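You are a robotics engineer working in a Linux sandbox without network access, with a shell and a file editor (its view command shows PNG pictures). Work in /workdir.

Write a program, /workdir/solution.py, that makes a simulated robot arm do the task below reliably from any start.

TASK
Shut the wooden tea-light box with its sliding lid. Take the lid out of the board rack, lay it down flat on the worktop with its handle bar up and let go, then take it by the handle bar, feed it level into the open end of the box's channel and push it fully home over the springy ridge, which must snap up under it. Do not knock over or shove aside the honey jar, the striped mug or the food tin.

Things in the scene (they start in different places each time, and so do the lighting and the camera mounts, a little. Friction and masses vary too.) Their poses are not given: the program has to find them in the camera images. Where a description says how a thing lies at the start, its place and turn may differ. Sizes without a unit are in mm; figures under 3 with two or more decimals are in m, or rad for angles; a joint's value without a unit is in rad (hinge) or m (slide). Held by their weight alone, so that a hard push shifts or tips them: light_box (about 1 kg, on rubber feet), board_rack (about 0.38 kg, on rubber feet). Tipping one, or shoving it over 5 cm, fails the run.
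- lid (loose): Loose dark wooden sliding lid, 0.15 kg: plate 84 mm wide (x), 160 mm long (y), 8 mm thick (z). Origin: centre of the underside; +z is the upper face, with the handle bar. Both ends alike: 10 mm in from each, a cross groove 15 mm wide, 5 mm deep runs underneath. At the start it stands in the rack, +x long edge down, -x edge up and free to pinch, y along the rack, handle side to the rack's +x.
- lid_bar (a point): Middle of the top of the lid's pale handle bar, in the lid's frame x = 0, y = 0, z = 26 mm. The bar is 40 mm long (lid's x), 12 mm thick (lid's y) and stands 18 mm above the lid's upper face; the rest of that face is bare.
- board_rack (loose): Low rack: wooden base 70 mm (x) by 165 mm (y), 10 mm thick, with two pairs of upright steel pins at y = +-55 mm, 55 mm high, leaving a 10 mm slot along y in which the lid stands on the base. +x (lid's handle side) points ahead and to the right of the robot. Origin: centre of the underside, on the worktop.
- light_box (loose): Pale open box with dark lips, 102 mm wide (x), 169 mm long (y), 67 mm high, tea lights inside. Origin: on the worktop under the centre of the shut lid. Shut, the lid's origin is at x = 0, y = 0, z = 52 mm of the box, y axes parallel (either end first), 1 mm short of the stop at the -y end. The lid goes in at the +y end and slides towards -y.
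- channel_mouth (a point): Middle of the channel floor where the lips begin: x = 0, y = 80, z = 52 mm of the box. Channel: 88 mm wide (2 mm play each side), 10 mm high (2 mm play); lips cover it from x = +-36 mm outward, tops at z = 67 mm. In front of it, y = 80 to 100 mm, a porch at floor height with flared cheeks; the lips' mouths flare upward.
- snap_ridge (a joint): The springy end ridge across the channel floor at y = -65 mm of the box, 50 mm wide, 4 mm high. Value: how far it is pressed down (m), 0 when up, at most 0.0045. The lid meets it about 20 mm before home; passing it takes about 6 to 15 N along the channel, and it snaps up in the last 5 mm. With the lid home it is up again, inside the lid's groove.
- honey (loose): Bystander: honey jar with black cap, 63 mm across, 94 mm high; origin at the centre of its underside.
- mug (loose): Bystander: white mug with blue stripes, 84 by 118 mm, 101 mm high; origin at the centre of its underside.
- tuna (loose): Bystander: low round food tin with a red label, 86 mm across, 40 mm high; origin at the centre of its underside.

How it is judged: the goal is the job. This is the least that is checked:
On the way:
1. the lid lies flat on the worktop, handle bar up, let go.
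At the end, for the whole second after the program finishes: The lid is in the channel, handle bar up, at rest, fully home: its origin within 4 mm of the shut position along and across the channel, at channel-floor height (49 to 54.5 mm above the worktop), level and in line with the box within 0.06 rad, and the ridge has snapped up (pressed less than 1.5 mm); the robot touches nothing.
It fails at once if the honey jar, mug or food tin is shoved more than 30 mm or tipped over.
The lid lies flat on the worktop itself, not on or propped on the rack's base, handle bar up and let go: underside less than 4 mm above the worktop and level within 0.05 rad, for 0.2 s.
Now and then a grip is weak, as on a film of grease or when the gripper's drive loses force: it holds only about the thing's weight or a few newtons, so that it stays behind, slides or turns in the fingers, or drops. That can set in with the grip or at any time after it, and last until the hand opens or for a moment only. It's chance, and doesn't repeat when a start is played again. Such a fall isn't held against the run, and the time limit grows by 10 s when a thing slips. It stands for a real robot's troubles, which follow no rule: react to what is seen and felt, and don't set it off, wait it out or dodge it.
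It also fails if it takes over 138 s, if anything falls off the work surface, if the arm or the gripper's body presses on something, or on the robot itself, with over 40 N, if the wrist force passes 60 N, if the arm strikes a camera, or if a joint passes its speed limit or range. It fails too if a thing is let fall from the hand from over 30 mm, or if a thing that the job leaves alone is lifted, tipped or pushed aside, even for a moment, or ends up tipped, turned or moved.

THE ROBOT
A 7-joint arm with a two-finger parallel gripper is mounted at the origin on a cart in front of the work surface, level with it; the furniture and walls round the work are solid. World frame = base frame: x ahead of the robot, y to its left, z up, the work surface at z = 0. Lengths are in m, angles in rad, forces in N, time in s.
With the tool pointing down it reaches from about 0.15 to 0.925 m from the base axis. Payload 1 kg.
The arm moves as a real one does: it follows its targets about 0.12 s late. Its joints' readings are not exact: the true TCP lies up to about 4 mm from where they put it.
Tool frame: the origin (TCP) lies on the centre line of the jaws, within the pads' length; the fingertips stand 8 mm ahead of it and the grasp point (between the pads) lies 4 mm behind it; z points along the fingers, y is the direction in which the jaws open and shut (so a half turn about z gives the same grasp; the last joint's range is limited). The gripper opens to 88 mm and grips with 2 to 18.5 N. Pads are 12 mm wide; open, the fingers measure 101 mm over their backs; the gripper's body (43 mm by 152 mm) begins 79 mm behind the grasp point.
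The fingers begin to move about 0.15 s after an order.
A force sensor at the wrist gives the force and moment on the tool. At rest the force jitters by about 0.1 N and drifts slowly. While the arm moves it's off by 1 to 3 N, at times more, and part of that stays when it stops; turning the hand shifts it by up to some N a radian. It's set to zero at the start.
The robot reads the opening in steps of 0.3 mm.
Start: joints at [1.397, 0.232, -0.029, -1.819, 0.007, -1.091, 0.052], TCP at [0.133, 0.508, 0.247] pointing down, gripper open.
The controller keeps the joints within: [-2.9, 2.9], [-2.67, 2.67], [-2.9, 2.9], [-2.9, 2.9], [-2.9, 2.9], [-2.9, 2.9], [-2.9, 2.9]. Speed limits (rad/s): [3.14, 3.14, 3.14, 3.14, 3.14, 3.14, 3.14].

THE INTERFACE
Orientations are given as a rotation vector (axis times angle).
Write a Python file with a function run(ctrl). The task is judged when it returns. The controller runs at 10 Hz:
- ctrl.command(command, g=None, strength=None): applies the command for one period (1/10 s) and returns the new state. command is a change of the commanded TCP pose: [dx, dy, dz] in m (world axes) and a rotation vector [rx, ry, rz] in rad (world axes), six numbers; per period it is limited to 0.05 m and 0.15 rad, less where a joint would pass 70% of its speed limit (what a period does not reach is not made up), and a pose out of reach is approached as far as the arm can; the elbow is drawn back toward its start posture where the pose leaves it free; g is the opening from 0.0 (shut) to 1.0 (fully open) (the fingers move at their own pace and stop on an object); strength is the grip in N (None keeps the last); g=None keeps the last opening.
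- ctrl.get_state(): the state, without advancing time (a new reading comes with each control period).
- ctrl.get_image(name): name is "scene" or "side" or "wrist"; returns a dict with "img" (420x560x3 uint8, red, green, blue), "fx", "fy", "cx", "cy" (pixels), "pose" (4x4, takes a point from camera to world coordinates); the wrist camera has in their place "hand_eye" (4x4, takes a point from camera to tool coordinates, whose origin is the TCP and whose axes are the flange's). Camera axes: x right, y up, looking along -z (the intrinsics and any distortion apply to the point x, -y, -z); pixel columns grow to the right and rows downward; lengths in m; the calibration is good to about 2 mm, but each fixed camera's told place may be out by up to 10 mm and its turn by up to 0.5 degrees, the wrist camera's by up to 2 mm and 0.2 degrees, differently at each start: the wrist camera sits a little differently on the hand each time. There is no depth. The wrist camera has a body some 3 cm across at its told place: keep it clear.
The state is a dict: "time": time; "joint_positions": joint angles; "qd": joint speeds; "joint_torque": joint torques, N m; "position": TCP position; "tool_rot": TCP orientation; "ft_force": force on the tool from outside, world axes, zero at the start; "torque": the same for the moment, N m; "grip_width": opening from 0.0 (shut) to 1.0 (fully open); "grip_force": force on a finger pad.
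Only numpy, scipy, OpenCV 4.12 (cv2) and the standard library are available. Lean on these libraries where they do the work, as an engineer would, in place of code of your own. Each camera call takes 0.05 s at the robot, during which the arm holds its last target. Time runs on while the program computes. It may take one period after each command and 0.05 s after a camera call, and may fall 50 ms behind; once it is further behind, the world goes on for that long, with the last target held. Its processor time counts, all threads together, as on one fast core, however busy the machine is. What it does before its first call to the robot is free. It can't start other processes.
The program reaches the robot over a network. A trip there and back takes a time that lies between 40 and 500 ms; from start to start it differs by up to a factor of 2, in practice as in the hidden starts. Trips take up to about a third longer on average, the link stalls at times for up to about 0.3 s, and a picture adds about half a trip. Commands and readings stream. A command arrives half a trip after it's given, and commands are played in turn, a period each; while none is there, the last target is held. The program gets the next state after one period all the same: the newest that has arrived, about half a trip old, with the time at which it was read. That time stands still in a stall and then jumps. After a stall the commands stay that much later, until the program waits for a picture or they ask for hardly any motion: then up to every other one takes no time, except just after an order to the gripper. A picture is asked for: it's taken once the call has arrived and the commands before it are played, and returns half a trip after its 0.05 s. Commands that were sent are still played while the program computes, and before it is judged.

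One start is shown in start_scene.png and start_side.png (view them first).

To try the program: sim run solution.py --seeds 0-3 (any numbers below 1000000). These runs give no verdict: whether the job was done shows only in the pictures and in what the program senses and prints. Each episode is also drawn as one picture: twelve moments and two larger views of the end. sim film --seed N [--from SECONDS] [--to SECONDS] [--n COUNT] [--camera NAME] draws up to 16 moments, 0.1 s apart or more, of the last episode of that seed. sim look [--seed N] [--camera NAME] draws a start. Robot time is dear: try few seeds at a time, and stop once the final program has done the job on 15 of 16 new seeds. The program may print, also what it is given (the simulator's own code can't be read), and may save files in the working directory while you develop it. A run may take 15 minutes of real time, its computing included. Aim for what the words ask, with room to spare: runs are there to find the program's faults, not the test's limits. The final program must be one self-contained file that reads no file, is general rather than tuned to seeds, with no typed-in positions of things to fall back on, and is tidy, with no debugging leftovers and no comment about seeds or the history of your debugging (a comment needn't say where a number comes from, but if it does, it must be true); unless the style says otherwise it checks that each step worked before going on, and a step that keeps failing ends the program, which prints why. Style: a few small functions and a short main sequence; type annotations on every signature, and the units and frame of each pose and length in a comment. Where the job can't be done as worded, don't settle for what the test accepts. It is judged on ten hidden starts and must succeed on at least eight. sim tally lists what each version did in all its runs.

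View /workdir/start_scene.png

View /workdir/start_side.png

```bash
cd /workdir; ls -la; sim --help; sim run --help; sim film --help; sim look --help; nproc; python3 -V
```

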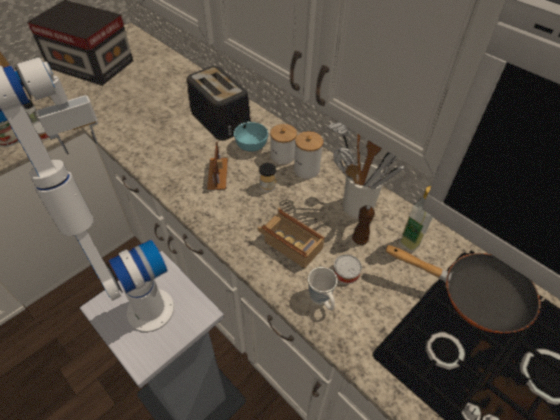

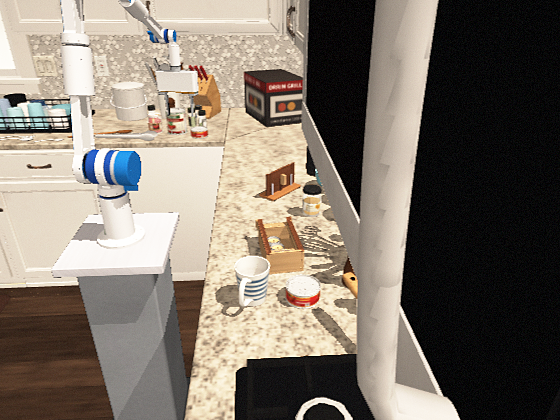

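```text
total 836
drwxr-xr-x  3 agent agent   4096 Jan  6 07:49 .
drwxr-xr-x 23 root  root    4096 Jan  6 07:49 ..
drwxr-xr-x  2 agent agent   4096 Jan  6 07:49 pics
-rw-r--r--  1 agent agent 392950 Jan  1  1970 start_scene.png
-rw-r--r--  1 agent agent 446501 Jan  1  1970 start_side.png
usage: sim [-h] {run,look,film,tally} ...

positional arguments:
  {run,look,film,tally}

options:
  -h, --help            show this help message and exit
usage: sim run [-h] [--seeds SEEDS] [--film] program

positional arguments:
  program

options:
  -h, --help     show this help message and exit
  --seeds SEEDS
  --film
usage: sim film [-h] [--seed SEED] [--from START] [--to STOP] [--n N]
                [--camera CAMERA]

options:
  -h, --help       show this help message and exit
  --seed SEED
  --from START
  --to STOP
  --n N
  --camera CAMERA
usage: sim look [-h] [--seed SEED] [--camera CAMERA]

options:
  -h, --help       show this help message and exit
  --seed SEED
  --camera CAMERA
4
Python 3.13.15
```

```bash
cd /workdir; for s in 0 1 2 3 4 5 6 7; do sim look --seed $s; done; sim look --seed 0 --camera wrist; ls pics; sim tally
```

```text
picture: /workdir/pics/look_1.png
picture: /workdir/pics/look_2.png
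picture: /workdir/pics/look_3.png
picture: /workdir/pics/look_4.png
picture: /workdir/pics/look_5.png
picture: /workdir/pics/look_6.png
picture: /workdir/pics/look_7.png
picture: /workdir/pics/look_8.png
picture: /workdir/pics/look_9.png
look_1.png
look_2.png
look_3.png
look_4.png
look_5.png
look_6.png
look_7.png
look_8.png
look_9.png
no runs yet
```

```bash
cd /workdir; python3 -c "
import cv2,numpy as np
for i in range(1,10): print(cv2.imread(f'pics/look_{i}.png').shape)
"
```

View /workdir/pics/look_1.png

View /workdir/pics/look_9.png

```text
(420, 560, 3)
(420, 560, 3)
(420, 560, 3)
(420, 560, 3)
(420, 560, 3)
(420, 560, 3)
(420, 560, 3)
(420, 560, 3)
(420, 560, 3)
```

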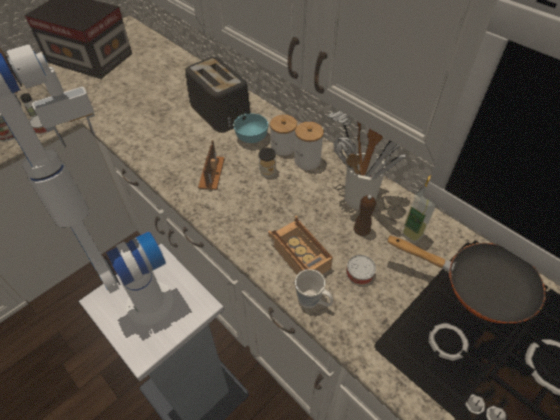

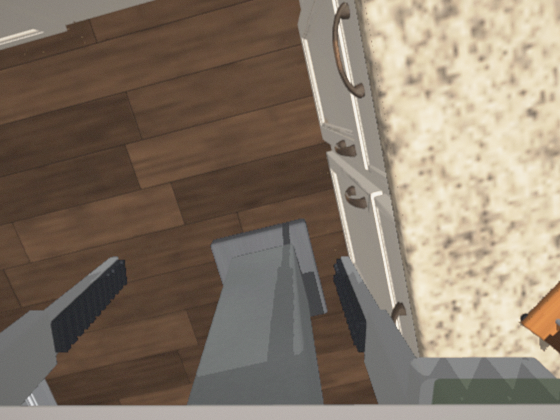

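```bash
cd /workdir; mkdir -p dev; python3 -c "
import cv2,numpy as np
ims=[cv2.resize(cv2.imread(f'pics/look_{i}.png')[100:330,160:420],None,fx=1.8,fy=1.8,interpolation=cv2.INTER_CUBIC) for i in range(1,9)]
cv2.imwrite('dev/m.png',np.vstack([np.hstack(ims[:4]),np.hstack(ims[4:])]))
"
cat > dev/p0.py <<'E'
import numpy as np, pickle
def run(ctrl):
    np.set_printoptions(precision=4,suppress=True)
    s=ctrl.get_state(); print(s)
    d={}
    for n in ('scene','side','wrist'):
        im=ctrl.get_image(n); d[n]=im
        print(n,{k:v for k,v in im.items() if k!='img'}, ctrl.get_state()['time'])
    pickle.dump(d,open('/workdir/dev/p0.pkl','wb'))
    for i in range(10):
        s=ctrl.command([0,0,0.01 if i<3 else 0,0,0,0]);print(s['time'],s['position'])
E
sim run dev/p0.py --seeds 0
```

View /workdir/dev/m.png

```text
seed 0: ran (4.98 s)
  peaks (forces smoothed over 0.04 s; joint_speed as a share of its limit): {'wrist_N': 0.4, 'joint_speed': 0.07}
  printed:
    {'time': 0.0, 'joint_positions': array([ 1.3975,  0.2322, -0.0286, -1.8203,  0.0076, -1.0908,  0.0521]), 'qd': array([-0.0011, -0.0005, -0.0012, -0.0002,  0.0006,  0.0022, -0.0002]), 'joint_torque': array([ -0.0293, -10.885 ,  -0.3561,   5.8204,  -0.2251,   0.0222,
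             0.0276]), 'position': array([0.1332, 0.5074, 0.2458]), 'tool_rot': array([ 2.4868,  1.9181, -0.0021]), 'ft_force': array([0., 0., 0.]), 'torque': array([-0.0033, -0.0021, -0.005 ]), 'grip_force': 0.0, 'grip_width': 1.0014185201997277}
    scene {'fx': 438.1651441929498, 'fy': 438.1651441929498, 'cx': 271.7347737385562, 'cy': 207.41739725468972, 'pose': array([[ 0.7144,  0.5514, -0.4308, -0.1507],
           [-0.6993,  0.54  , -0.4683, -0.708 ],
           [-0.0256,  0.6358,  0.7714,  1.1866],
           [ 0.    ,  0.    ,  0.    ,  1.    ]])} 0.5333
    side {'fx': 432.5666081884231, 'fy': 432.5666081884231, 'cx': 283.91984755829003, 'cy': 212.3991984840879, 'pose': array([[ 0.9937,  0.0715, -0.0863,  0.3728],
           [-0.1095,  0.458 , -0.8822, -1.1758],
           [-0.0235,  0.8861,  0.4629,  0.6693],
           [ 0.    ,  0.    ,  0.    ,  1.    ]])} 1.4
    wrist {'fx': 371.2511078702047, 'fy': 371.2511078702047, 'cx': 279.81400461809505, 'cy': 203.06219930778127, 'hand_eye': array([[ 0.0006,  0.9689,  0.2476,  0.0664],
           [ 1.    , -0.0003, -0.0015,  0.0226],
           [-0.0013,  0.2476, -0.9689, -0.1398],
           [ 0.    ,  0.    ,  0.    ,  1.    ]])} 2.1333
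    2.225 [0.1332 0.5074 0.2458]
    2.325 [0.1332 0.5074 0.2458]
    2.3917 [0.1332 0.5074 0.2458]
    2.4917 [0.1332 0.5074 0.2458]
    2.7083 [0.1332 0.5074 0.2458]
    2.7833 [0.133  0.5067 0.2464]
    2.8833 [0.133  0.5068 0.2537]
    3.0 [0.1333 0.5077 0.2664]
    3.1 [0.1336 0.5083 0.2748]
    3.15 [0.1336 0.5082 0.2763]
seed 0 drawn, picture: /workdir/pics/film_1_0.png
1 run
```

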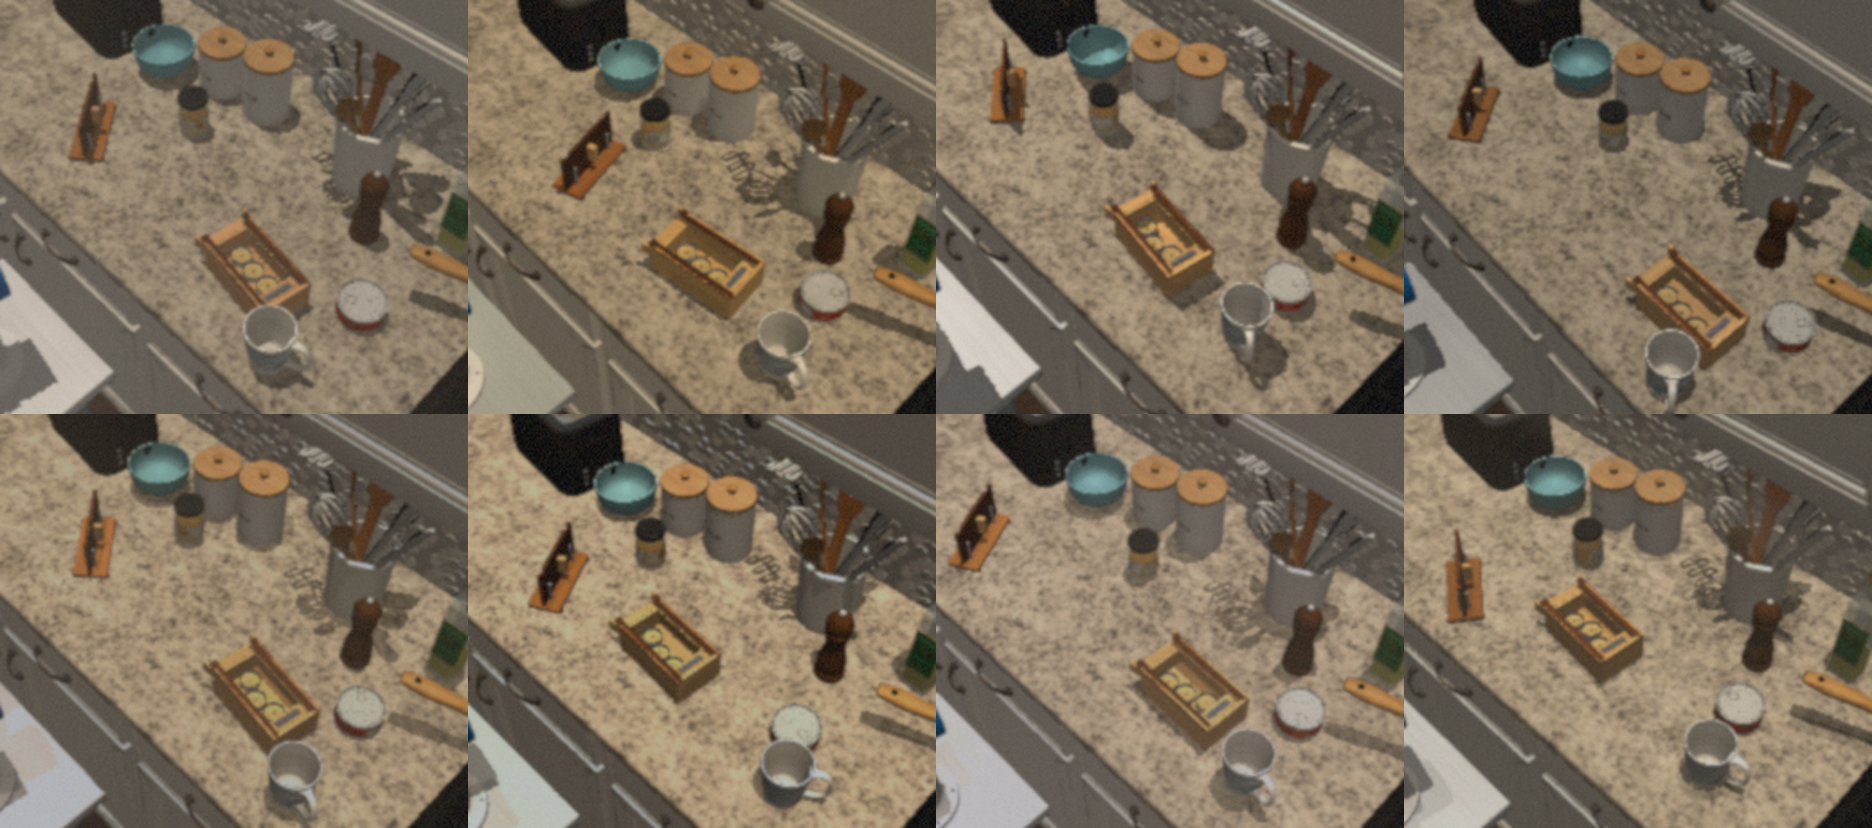

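```bash
cd /workdir; cat > dev/top.py <<'E'
import numpy as np,pickle,cv2
d=pickle.load(open('dev/p0.pkl','rb'))
def proj(c,P):
    T=c['pose'];q=(P-T[:3,3])@T[:3,:3]
    return np.stack([c['cx']+c['fx']*q[...,0]/-q[...,2],c['cy']-c['fy']*q[...,1]/-q[...,2]],-1)
ys=np.arange(.7,-.6,-.001);xs=np.arange(.95,.1,-.001)
Y,X=np.meshgrid(ys,xs)
out=[]
for n in ('scene','side'):
    uv=proj(d[n],np.stack([X,Y,0*X],-1)).astype('f4')
    im=cv2.remap(d[n]['img'][...,::-1],uv[...,0],uv[...,1],cv2.INTER_CUBIC).copy()
    for x in np.arange(.2,.95,.1):
        r=int((.95-x)*1000);cv2.line(im,(0,r),(1300,r),(0,255,0),1);cv2.putText(im,f'{x:.1f}',(0,r),0,.5,(0,255,255))
    for y in np.arange(-.5,.7,.1):
        r=int((.7-y)*1000);cv2.line(im,(r,0),(r,850),(0,255,0),1);cv2.putText(im,f'{y:.1f}',(r,15),0,.5,(0,255,255))
    out.append(im)
cv2.imwrite('dev/m.png',np.vstack(out))
E
python3 dev/top.py
```

View /workdir/dev/m.png

View /workdir/pics/film_1_0.png

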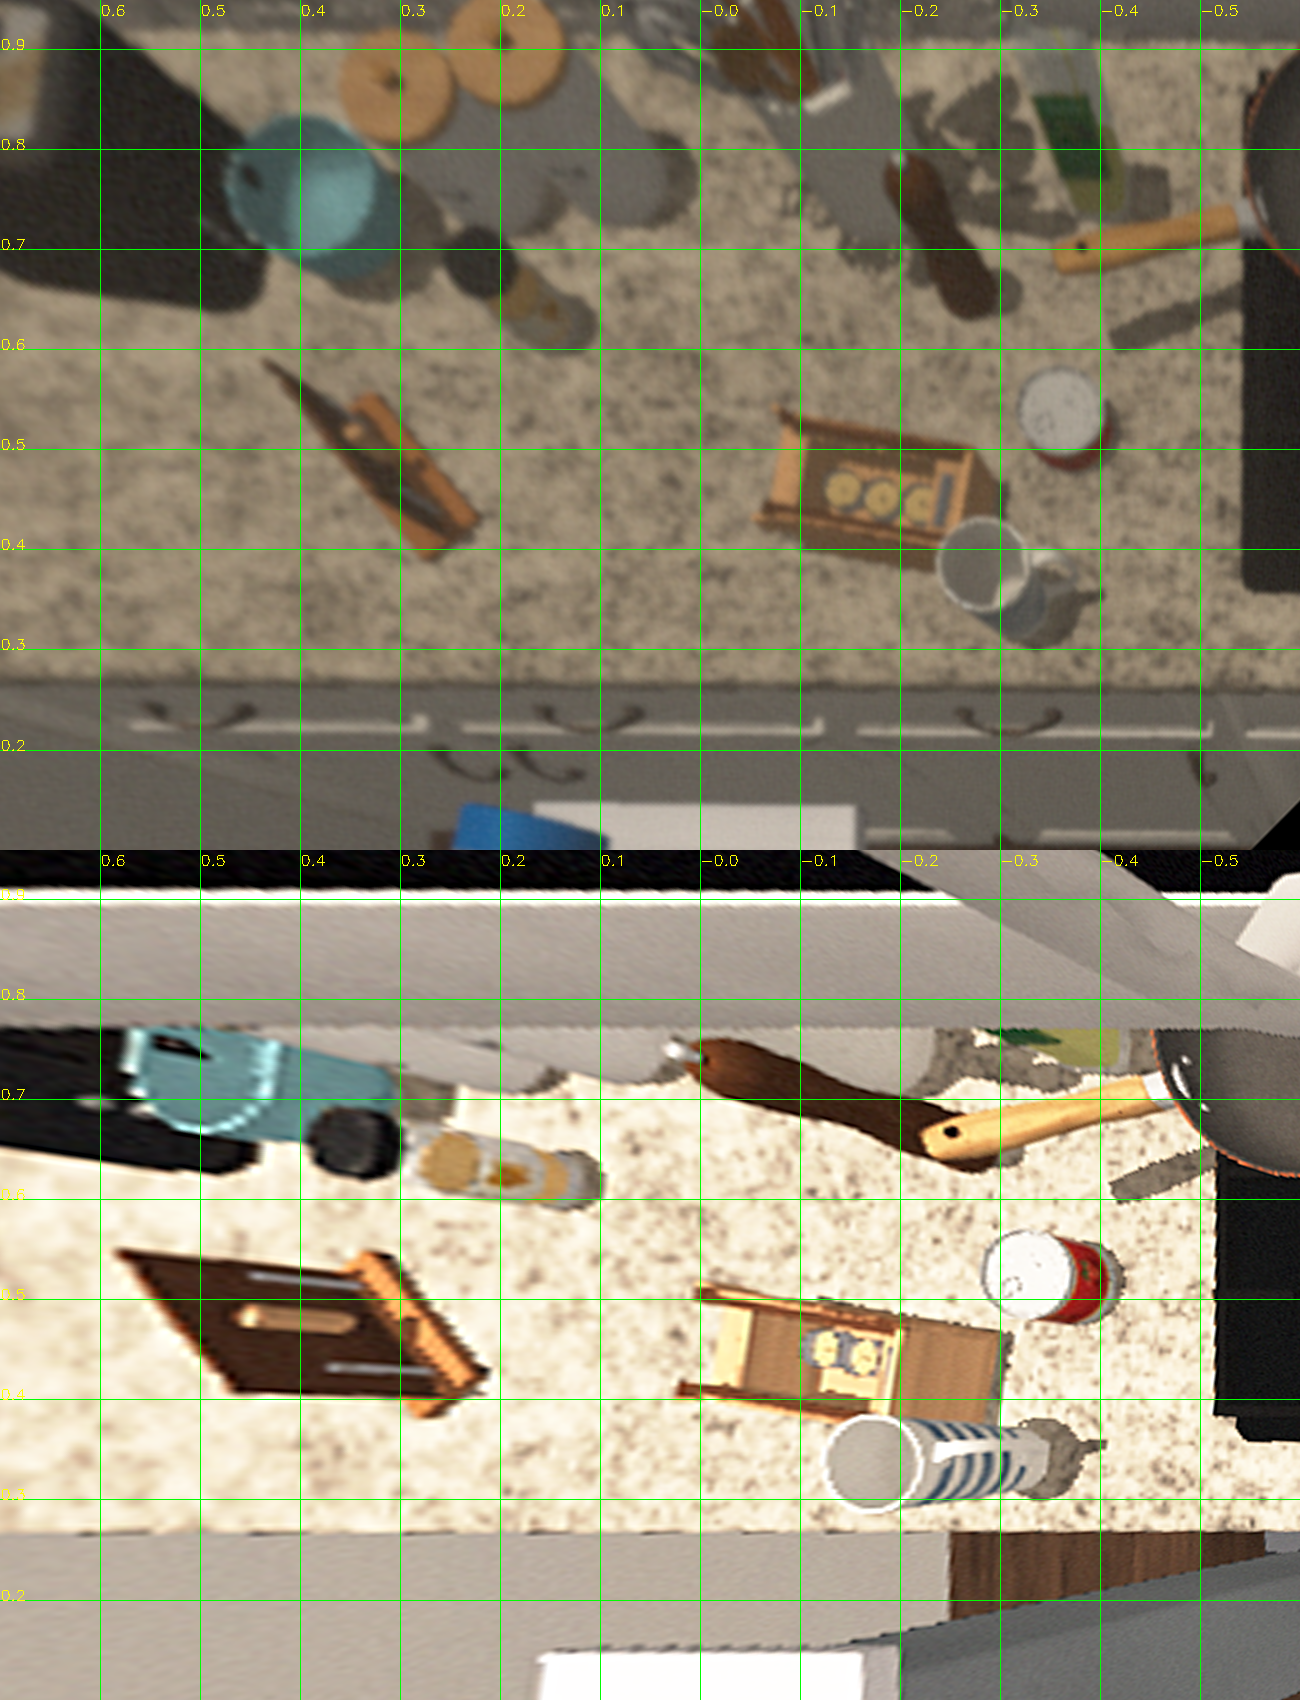

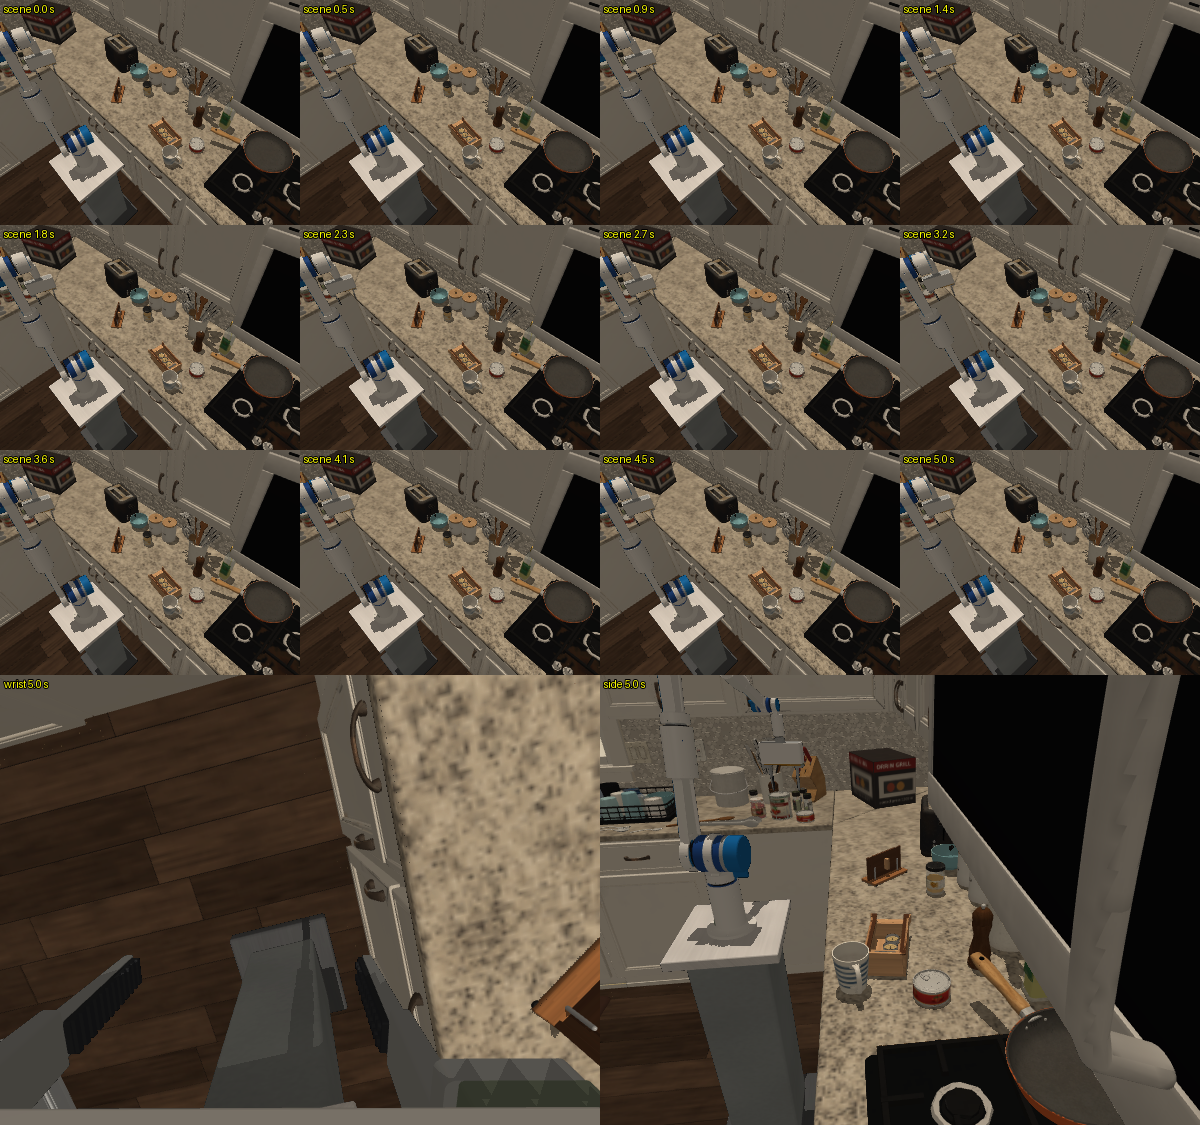

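```bash
cd /workdir; cat > dev/t.py <<'E'
import numpy as np,pickle,cv2
d=pickle.load(open('dev/p0.pkl','rb'))
a=cv2.resize(d['scene']['img'][:250,140:,::-1],None,fx=3,fy=3,interpolation=cv2.INTER_CUBIC)
b=cv2.resize(d['side']['img'][:250,140:,::-1],None,fx=3,fy=3,interpolation=cv2.INTER_CUBIC)
cv2.imwrite('dev/m.png',np.vstack([cv2.convertScaleAbs(a,alpha=1.8),b]))
E
python3 dev/t.py
cat > dev/p1.py <<'E'
import numpy as np, pickle
from scipy.spatial.transform import Rotation as Ro
def down(yaw,tilt=0): return Ro.from_euler('z',yaw)*Ro.from_euler('y',tilt)*Ro.from_euler('x',np.pi)
def run(ctrl):
    np.set_printoptions(precision=4,suppress=True)
    s=ctrl.get_state(); p=s['position'].copy(); R=Ro.from_rotvec(s['tool_rot'])
    log=[];ims=[]
    for n in ('scene','side'): ims.append((n,ctrl.get_image(n),s))
    def go(p1,R1):
        nonlocal p,R
        dp=np.array(p1)-p; dr=(R1*R.inv()).as_rotvec()
        n=int(max(np.linalg.norm(dp)/.018,np.linalg.norm(dr)/.07,3))+1
        w=np.diff((1-np.cos(np.linspace(0,np.pi,n+1)))/2)
        for k in w:
            p=p+dp*k;R=Ro.from_rotvec(dr*k)*R
            log.append((p,R.as_rotvec(),ctrl.command(np.r_[dp,dr]*k)))
        for i in range(8): log.append((p,R.as_rotvec(),ctrl.command(np.zeros(6))))
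        im=ctrl.get_image('wrist'); s=ctrl.get_state(); ims.append(('wrist',im,s))
        print(s['time'],s['position']-p,(Ro.from_rotvec(s['tool_rot'])*R.inv()).as_rotvec(),s['joint_positions'],s['ft_force'])
    go([.40,.27,.2],down(.6))
    go([.40,.24,.18],down(-.9,.5))
    go([.40,.15,.2],down(.3,-.3))
    go([.40,.0,.2],down(0))
    go([.40,-.12,.18],down(0))
    go([.42,-.12,.14],down(-1.))
    go([.42,-.12,.14],down(1.))
    pickle.dump((log,ims),open('/workdir/dev/p1.pkl','wb'))
E
sim run dev/p1.py --seeds 1
```

View /workdir/dev/m.png

```text
seed 1: ran (25.94 s)
  peaks (forces smoothed over 0.04 s; joint_speed as a share of its limit): {'wrist_N': 0.49, 'joint_speed': 0.33}
  printed:
    4.8 [0.0002 0.0004 0.0007] [ 0.0009 -0.0014 -0.0001] [ 0.8453  0.2358 -0.2154 -1.9429  0.0605 -0.9673  0.0015] [-0.5465  0.1558 -0.049 ]
    8.65 [0.0002 0.0004 0.0008] [-0.0012 -0.001  -0.0001] [ 0.4166  0.319  -0.1085 -1.9314  0.5511 -1.1475  0.9145] [-1.0532  0.518   0.2458]
    12.2833 [-0.0002  0.0003  0.0008] [ 0.0005 -0.0018  0.0003] [ 0.5393 -0.0248 -0.0738 -2.268  -0.0896 -0.6021  0.2311] [-0.7901 -0.1644 -0.2293]
    14.6917 [0.0002 0.0004 0.0008] [-0.0001 -0.0018 -0.    ] [ 0.2723  0.0816 -0.2011 -2.1212  0.02   -0.9388  0.0601] [-1.0167  0.0232 -0.1807]
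    16.9833 [0.0002 0.0004 0.0008] [-0.0001 -0.0018 -0.    ] [-0.0057  0.1475 -0.2273 -2.1047  0.0429 -0.8919 -0.2574] [-1.1215 -0.0214  0.1374]
    19.9833 [0.0003 0.0004 0.0008] [-0.0014 -0.001  -0.    ] [-0.0161  0.2418 -0.2142 -2.1048  0.0694 -0.8003  0.7274] [-1.4823  0.8017  0.0503]
    24.45 [0.0002 0.0005 0.0007] [ 0.0013 -0.0009  0.0001] [-0.2294  0.2037  0.0253 -2.1393 -0.0051 -0.798  -1.2013] [-0.1733 -0.0074  0.1093]
seed 1 drawn, picture: /workdir/pics/film_2_1.png
1 run
```

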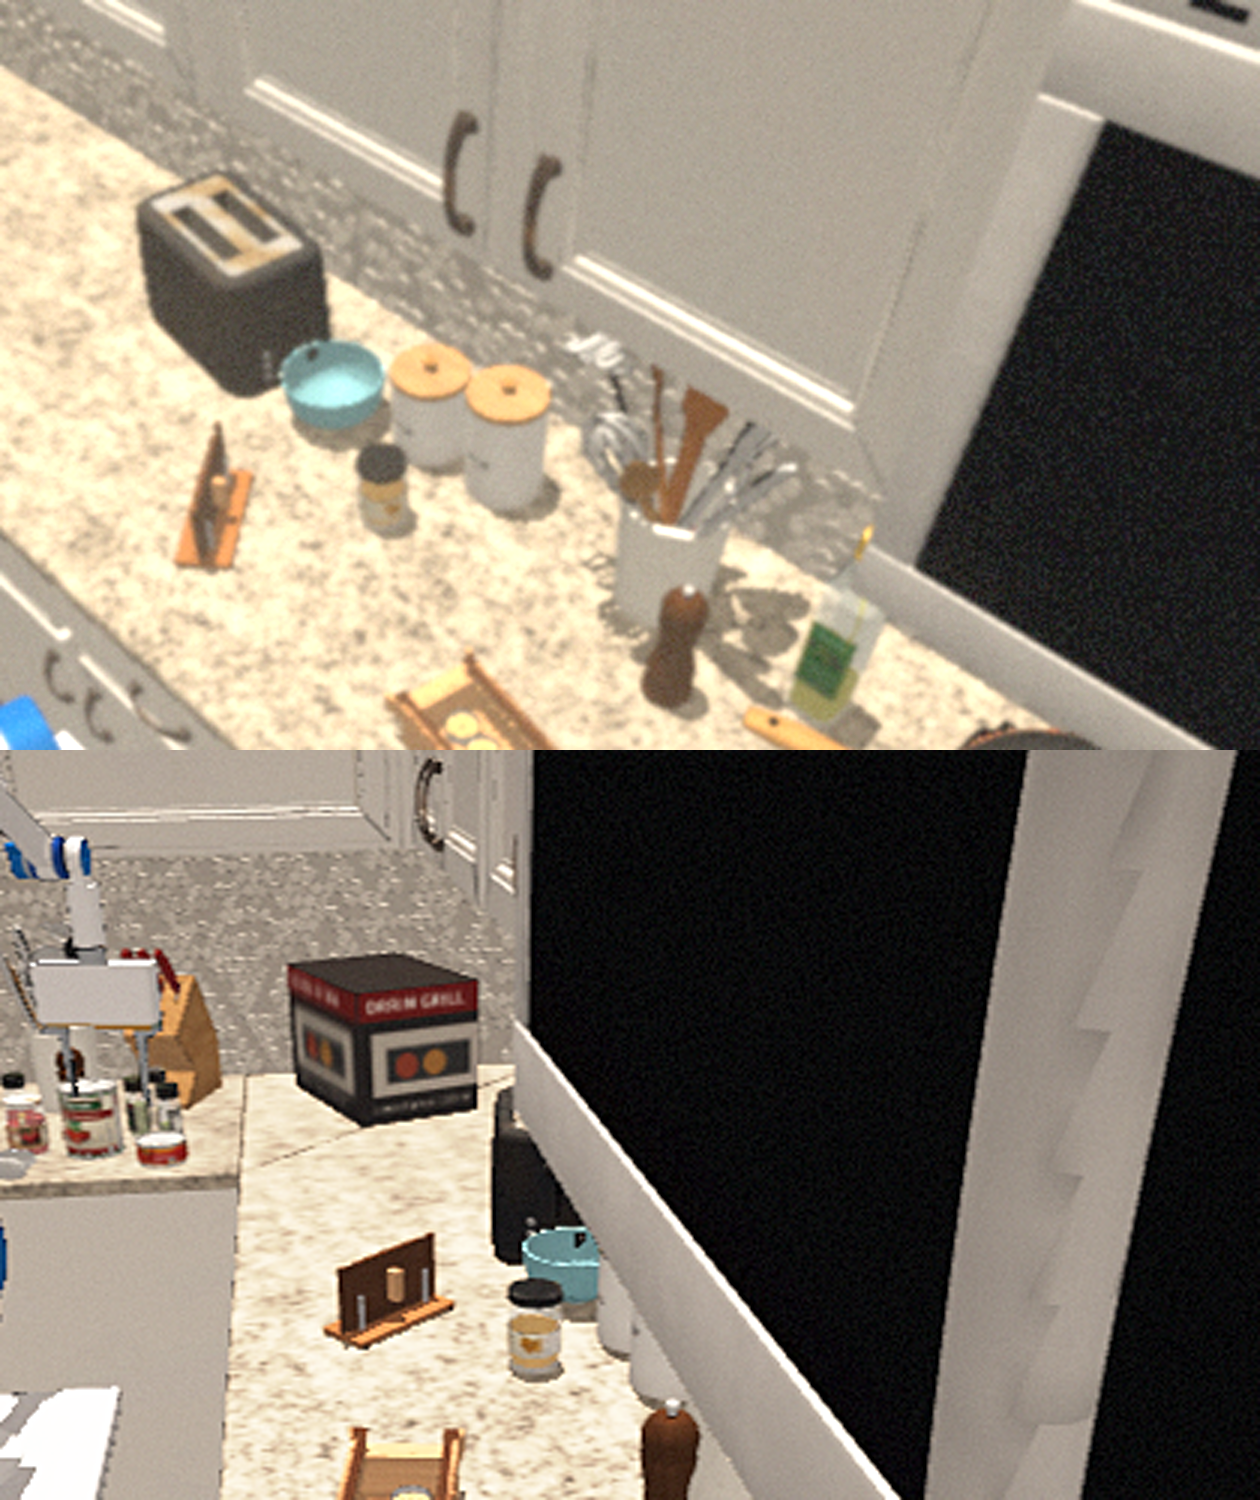

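```bash
cd /workdir; cat > dev/t.py <<'E'
import numpy as np,pickle,cv2
from scipy.spatial.transform import Rotation as Ro
from scipy.optimize import least_squares
np.set_printoptions(precision=4,suppress=True)
d=pickle.load(open('dev/p0.pkl','rb'))
def ray(c,u,v):
    T=c['pose'];r=T[:3,:3]@np.array([(u-c['cx'])/c['fx'],-(v-c['cy'])/c['fy'],-1]);return T[:3,3],r/np.linalg.norm(r)
def tri(a,b):
    o1,r1=ray(d['scene'],a[0]/3+140,a[1]/3);o2,r2=ray(d['side'],b[0]/3+140,(b[1]-750)/3)
    t=np.linalg.lstsq(np.c_[r1,-r2],o2-o1,rcond=None)[0];print(o1+t[0]*r1,o2+t[1]*r2)
tri((545,272),(438,845));tri((868,545),(517,1020));tri((852,415),(512,890));tri((690,592),(673,1408))
log,ims=pickle.load(open('dev/p1.pkl','rb'))
Q=np.array([l[2]['joint_positions'] for l in log])[::3];P=np.array([l[2]['position'] for l in log])[::3];R=Ro.from_rotvec([l[2]['tool_rot'] for l in log][::3])
import itertools
def fk(q,x,sg):
    R=Ro.identity(len(q));p=np.zeros((len(q),3))
    for i in range(7):
        R=R*Ro.from_euler('zy'[i%2],sg[i]*q[:,i:i+1])
        if i in(0,2,4,6): p=p+R.apply([0,0,x[i//2]])
    return p,R*Ro.from_euler('z',x[4])
best=[]
for sg in itertools.product([1,-1],repeat=6):
    sg=(1,)+sg
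    for z in (0,np.pi):
        e=(fk(Q,[0,0,0,0,z],sg)[1]*R.inv()).magnitude().mean();best.append((e,sg,z))
best.sort();print(best[:3]);sg=best[0][1]
r=least_squares(lambda x:(fk(Q,x,sg)[0]-P).ravel(),[.3,.4,.4,.2,0]);print(r.x,np.abs(r.fun).max())
w=[i[1]['img'][...,::-1] for i in ims if i[0]=='wrist'];w+=[ims[0][1]['img'][...,::-1],ims[1][1]['img'][...,::-1]]
cv2.imwrite('dev/m.png',np.vstack([np.hstack(w[i:i+3]) for i in (0,3,6)]))
E
python3 dev/t.py
```

View /workdir/dev/m.png

```text
[ 0.4944 -0.1868  0.5946] [ 0.4843 -0.1866  0.5837]
[ 0.4917 -0.4863  0.5236] [ 0.4907 -0.4863  0.5226]
[ 0.5111 -0.4398  0.5991] [ 0.4955 -0.4392  0.5818]
[ 0.66   -0.2731  0.1628] [ 0.6578 -0.2734  0.1608]
[(np.float64(3.5312108063077477e-16), (1, 1, 1, -1, 1, -1, 1), 3.141592653589793), (np.float64(0.21985185430844542), (1, -1, 1, 1, 1, 1, 1), 3.141592653589793), (np.float64(0.240830005008928), (1, -1, 1, 1, -1, 1, 1), 3.141592653589793)]
[0.3287 0.37   0.4802 0.2161 0.    ] 0.03633404912717714
```

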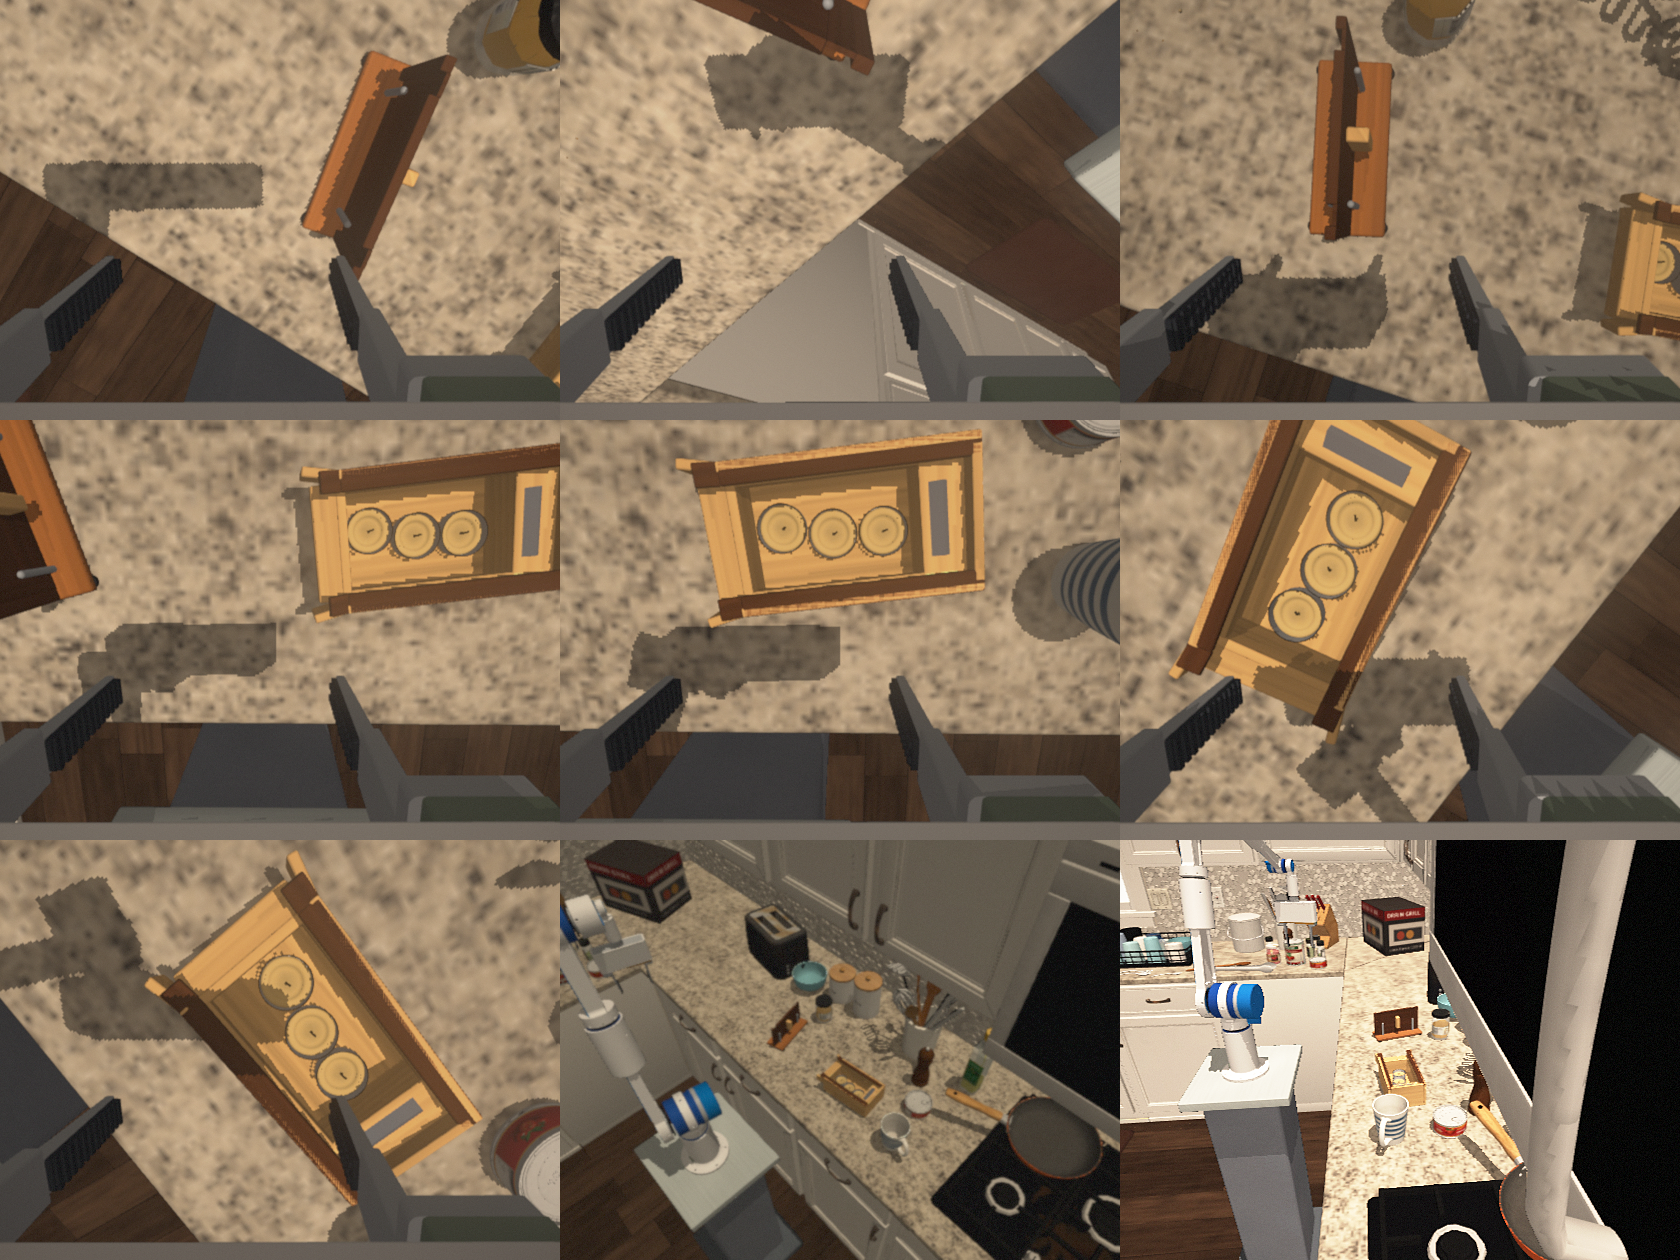

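```bash
cd /workdir; cat > dev/kin.py <<'E'
import numpy as np,pickle,cv2
from scipy.spatial.transform import Rotation as Ro
from scipy.optimize import least_squares
np.set_printoptions(precision=4,suppress=True)
log,ims=pickle.load(open('dev/p1.pkl','rb'))
Q=np.array([l[2]['joint_positions'] for l in log]);P=np.array([l[2]['position'] for l in log])
sg=(1,1,1,-1,1,-1,1)
R=Ro.identity(len(Q));A=[]
for i in range(7):
    R=R*Ro.from_euler('zy'[i%2],sg[i]*Q[:,i:i+1]);M=R.as_matrix()
    A.append(M[:,:,[0,1,2]] if i%2==0 else M[:,:,[0]])
A=np.concatenate(A,2).reshape(len(Q)*3,-1);x=np.linalg.lstsq(A,P.ravel(),rcond=1e-7)[0];print(x,np.abs(A@x-P.ravel()).max())
w=[i[1]['img'][...,::-1] for i in ims if i[0]=='wrist']
z=lambda a:cv2.resize(a,None,fx=4,fy=4,interpolation=cv2.INTER_CUBIC)
cv2.imwrite('dev/m.png',np.vstack([z(w[4][0:220,90:450]),z(w[6][0:220,0:360])]))
for l in log[:45]: print(round(l[2]['time'],2),l[0],l[2]['position'],l[2]['ft_force'])
E
python3 dev/kin.py
```

View /workdir/dev/m.png

```text
[-0.      0.0644  0.2298  0.     -0.     -0.0603  0.5207 -0.     -0.
 -0.0351  0.4585  0.     -0.     -0.      0.2787] 7.494005416219807e-16
1.18 [0.1347 0.5061 0.2455] [0.1332 0.5074 0.2458] [-0.0135  0.1099  0.107 ]
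1.28 [0.1391 0.5021 0.2448] [0.1332 0.5074 0.2458] [-0.0314  0.0342 -0.0172]
1.42 [0.1464 0.4956 0.2435] [0.1332 0.5074 0.2458] [ 0.0396  0.0569 -0.0879]
1.51 [0.1563 0.4868 0.2418] [0.1332 0.5074 0.2458] [-0.0026  0.0483  0.141 ]
1.61 [0.1688 0.4757 0.2397] [0.1332 0.5074 0.2458] [-0.0513 -0.0644 -0.0996]
1.77 [0.1834 0.4627 0.2372] [0.134  0.5068 0.2456] [-0.4805  0.3849  0.1168]
1.79 [0.1999 0.448  0.2343] [0.1348 0.5061 0.2454] [-0.755   0.6021  0.2168]
1.84 [0.2178 0.432  0.2313] [0.1367 0.5044 0.2452] [-0.1309  0.3639  0.8399]
1.94 [0.2369 0.4151 0.228 ] [0.1423 0.4996 0.2445] [ 0.7841  1.0028 -0.2622]
2.14 [0.2566 0.3976 0.2246] [0.1623 0.482  0.2415] [ 0.3761  1.2665 -0.3282]
2.24 [0.2766 0.3798 0.2212] [0.1718 0.4738 0.24  ] [ 0.8545  0.932  -0.4017]
2.37 [0.2963 0.3623 0.2178] [0.1888 0.4588 0.237 ] [0.3657 0.5494 0.4471]
2.44 [0.3153 0.3453 0.2145] [0.2014 0.4476 0.2349] [-0.817  -0.4941  0.1495]
2.48 [0.3333 0.3293 0.2114] [0.2088 0.441  0.2336] [ 0.4691  0.2503 -0.5346]
2.58 [0.3498 0.3147 0.2086] [0.2273 0.4246 0.2305] [ 0.0752  1.0452 -0.107 ]
2.77 [0.3644 0.3017 0.2061] [0.2647 0.3913 0.2242] [-0.733  -0.015   1.1236]
2.88 [0.3768 0.2906 0.204 ] [0.2845 0.3736 0.2216] [-0.5633  0.7421 -0.2402]
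2.93 [0.3868 0.2818 0.2023] [0.2959 0.3634 0.2199] [-0.9242 -0.0777  0.932 ]
3.03 [0.3941 0.2753 0.201 ] [0.3149 0.3464 0.2168] [ 0.1011 -0.5221 -0.1599]
3.17 [0.3985 0.2713 0.2003] [0.3381 0.3249 0.2123] [-0.4658  0.0223  0.2641]
3.26 [0.4  0.27 0.2 ] [0.352  0.3111 0.2091] [ 0.1304  0.3552 -0.622 ]
3.36 [0.4  0.27 0.2 ] [0.366  0.2984 0.2066] [-1.6382 -0.2344 -0.3051]
3.47 [0.4  0.27 0.2 ] [0.3788 0.287  0.2045] [-0.4676 -0.1206  0.1808]
3.57 [0.4  0.27 0.2 ] [0.3882 0.2795 0.2029] [-1.0773 -0.2637 -0.9899]
3.62 [0.4  0.27 0.2 ] [0.3926 0.2759 0.2022] [-0.2426 -0.3228 -0.8677]
3.73 [0.4  0.27 0.2 ] [0.398  0.271  0.2013] [ 0.0451 -0.0051 -0.4978]
3.84 [0.4  0.27 0.2 ] [0.4    0.2698 0.2008] [-0.5998 -0.0007 -0.1125]
3.92 [0.4  0.27 0.2 ] [0.4003 0.2702 0.2006] [-0.8422  0.2139 -0.2043]
3.99 [0.4  0.27 0.2 ] [0.4005 0.2707 0.2003] [-0.8091  0.0361 -0.1033]
4.91 [0.4    0.2699 0.1999] [0.4002 0.2704 0.2007] [-0.7053  0.0343 -0.1366]
5.01 [0.4    0.2694 0.1996] [0.4002 0.2704 0.2007] [-0.7691  0.1302 -0.1486]
5.12 [0.4    0.2688 0.1992] [0.4002 0.2704 0.2007] [-0.5654 -0.012   0.0078]
5.22 [0.4    0.2678 0.1985] [0.4002 0.2704 0.2007] [-0.7066  0.0091 -0.0239]
5.22 [0.4    0.2666 0.1978] [0.4002 0.2704 0.2007] [-0.692  -0.067  -0.0473]
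5.33 [0.4    0.2652 0.1968] [0.4003 0.2704 0.2007] [-0.856  -0.1342  0.1334]
5.38 [0.4    0.2637 0.1958] [0.4003 0.2703 0.2006] [-0.7552 -0.1704 -0.1281]
5.48 [0.4    0.2619 0.1946] [0.3994 0.2696 0.2003] [-0.7136  0.0904 -0.1266]
5.7 [0.4    0.26   0.1933] [0.3998 0.2683 0.1998] [-0.8292 -0.1721 -0.3424]
5.8 [0.4    0.2581 0.192 ] [0.3999 0.2672 0.1989] [-0.497  -0.0173 -0.1001]
5.92 [0.4    0.256  0.1907] [0.3998 0.266  0.1978] [-1.1761  0.2786 -0.373 ]
6.02 [0.4    0.254  0.1893] [0.3995 0.2651 0.1966] [-0.8092  0.4645 -0.0063]
6.08 [0.4    0.2519 0.188 ] [0.3992 0.2645 0.1958] [-0.0796 -0.3541  0.3642]
6.18 [0.4    0.25   0.1867] [0.3994 0.2626 0.1946] [-0.6963  0.0868  0.2841]
6.31 [0.4    0.2481 0.1854] [0.3993 0.2606 0.1932] [-0.7484  0.0319 -0.2194]
6.41 [0.4    0.2463 0.1842] [0.3993 0.2586 0.1919] [-0.688   0.6249  0.6653]
```

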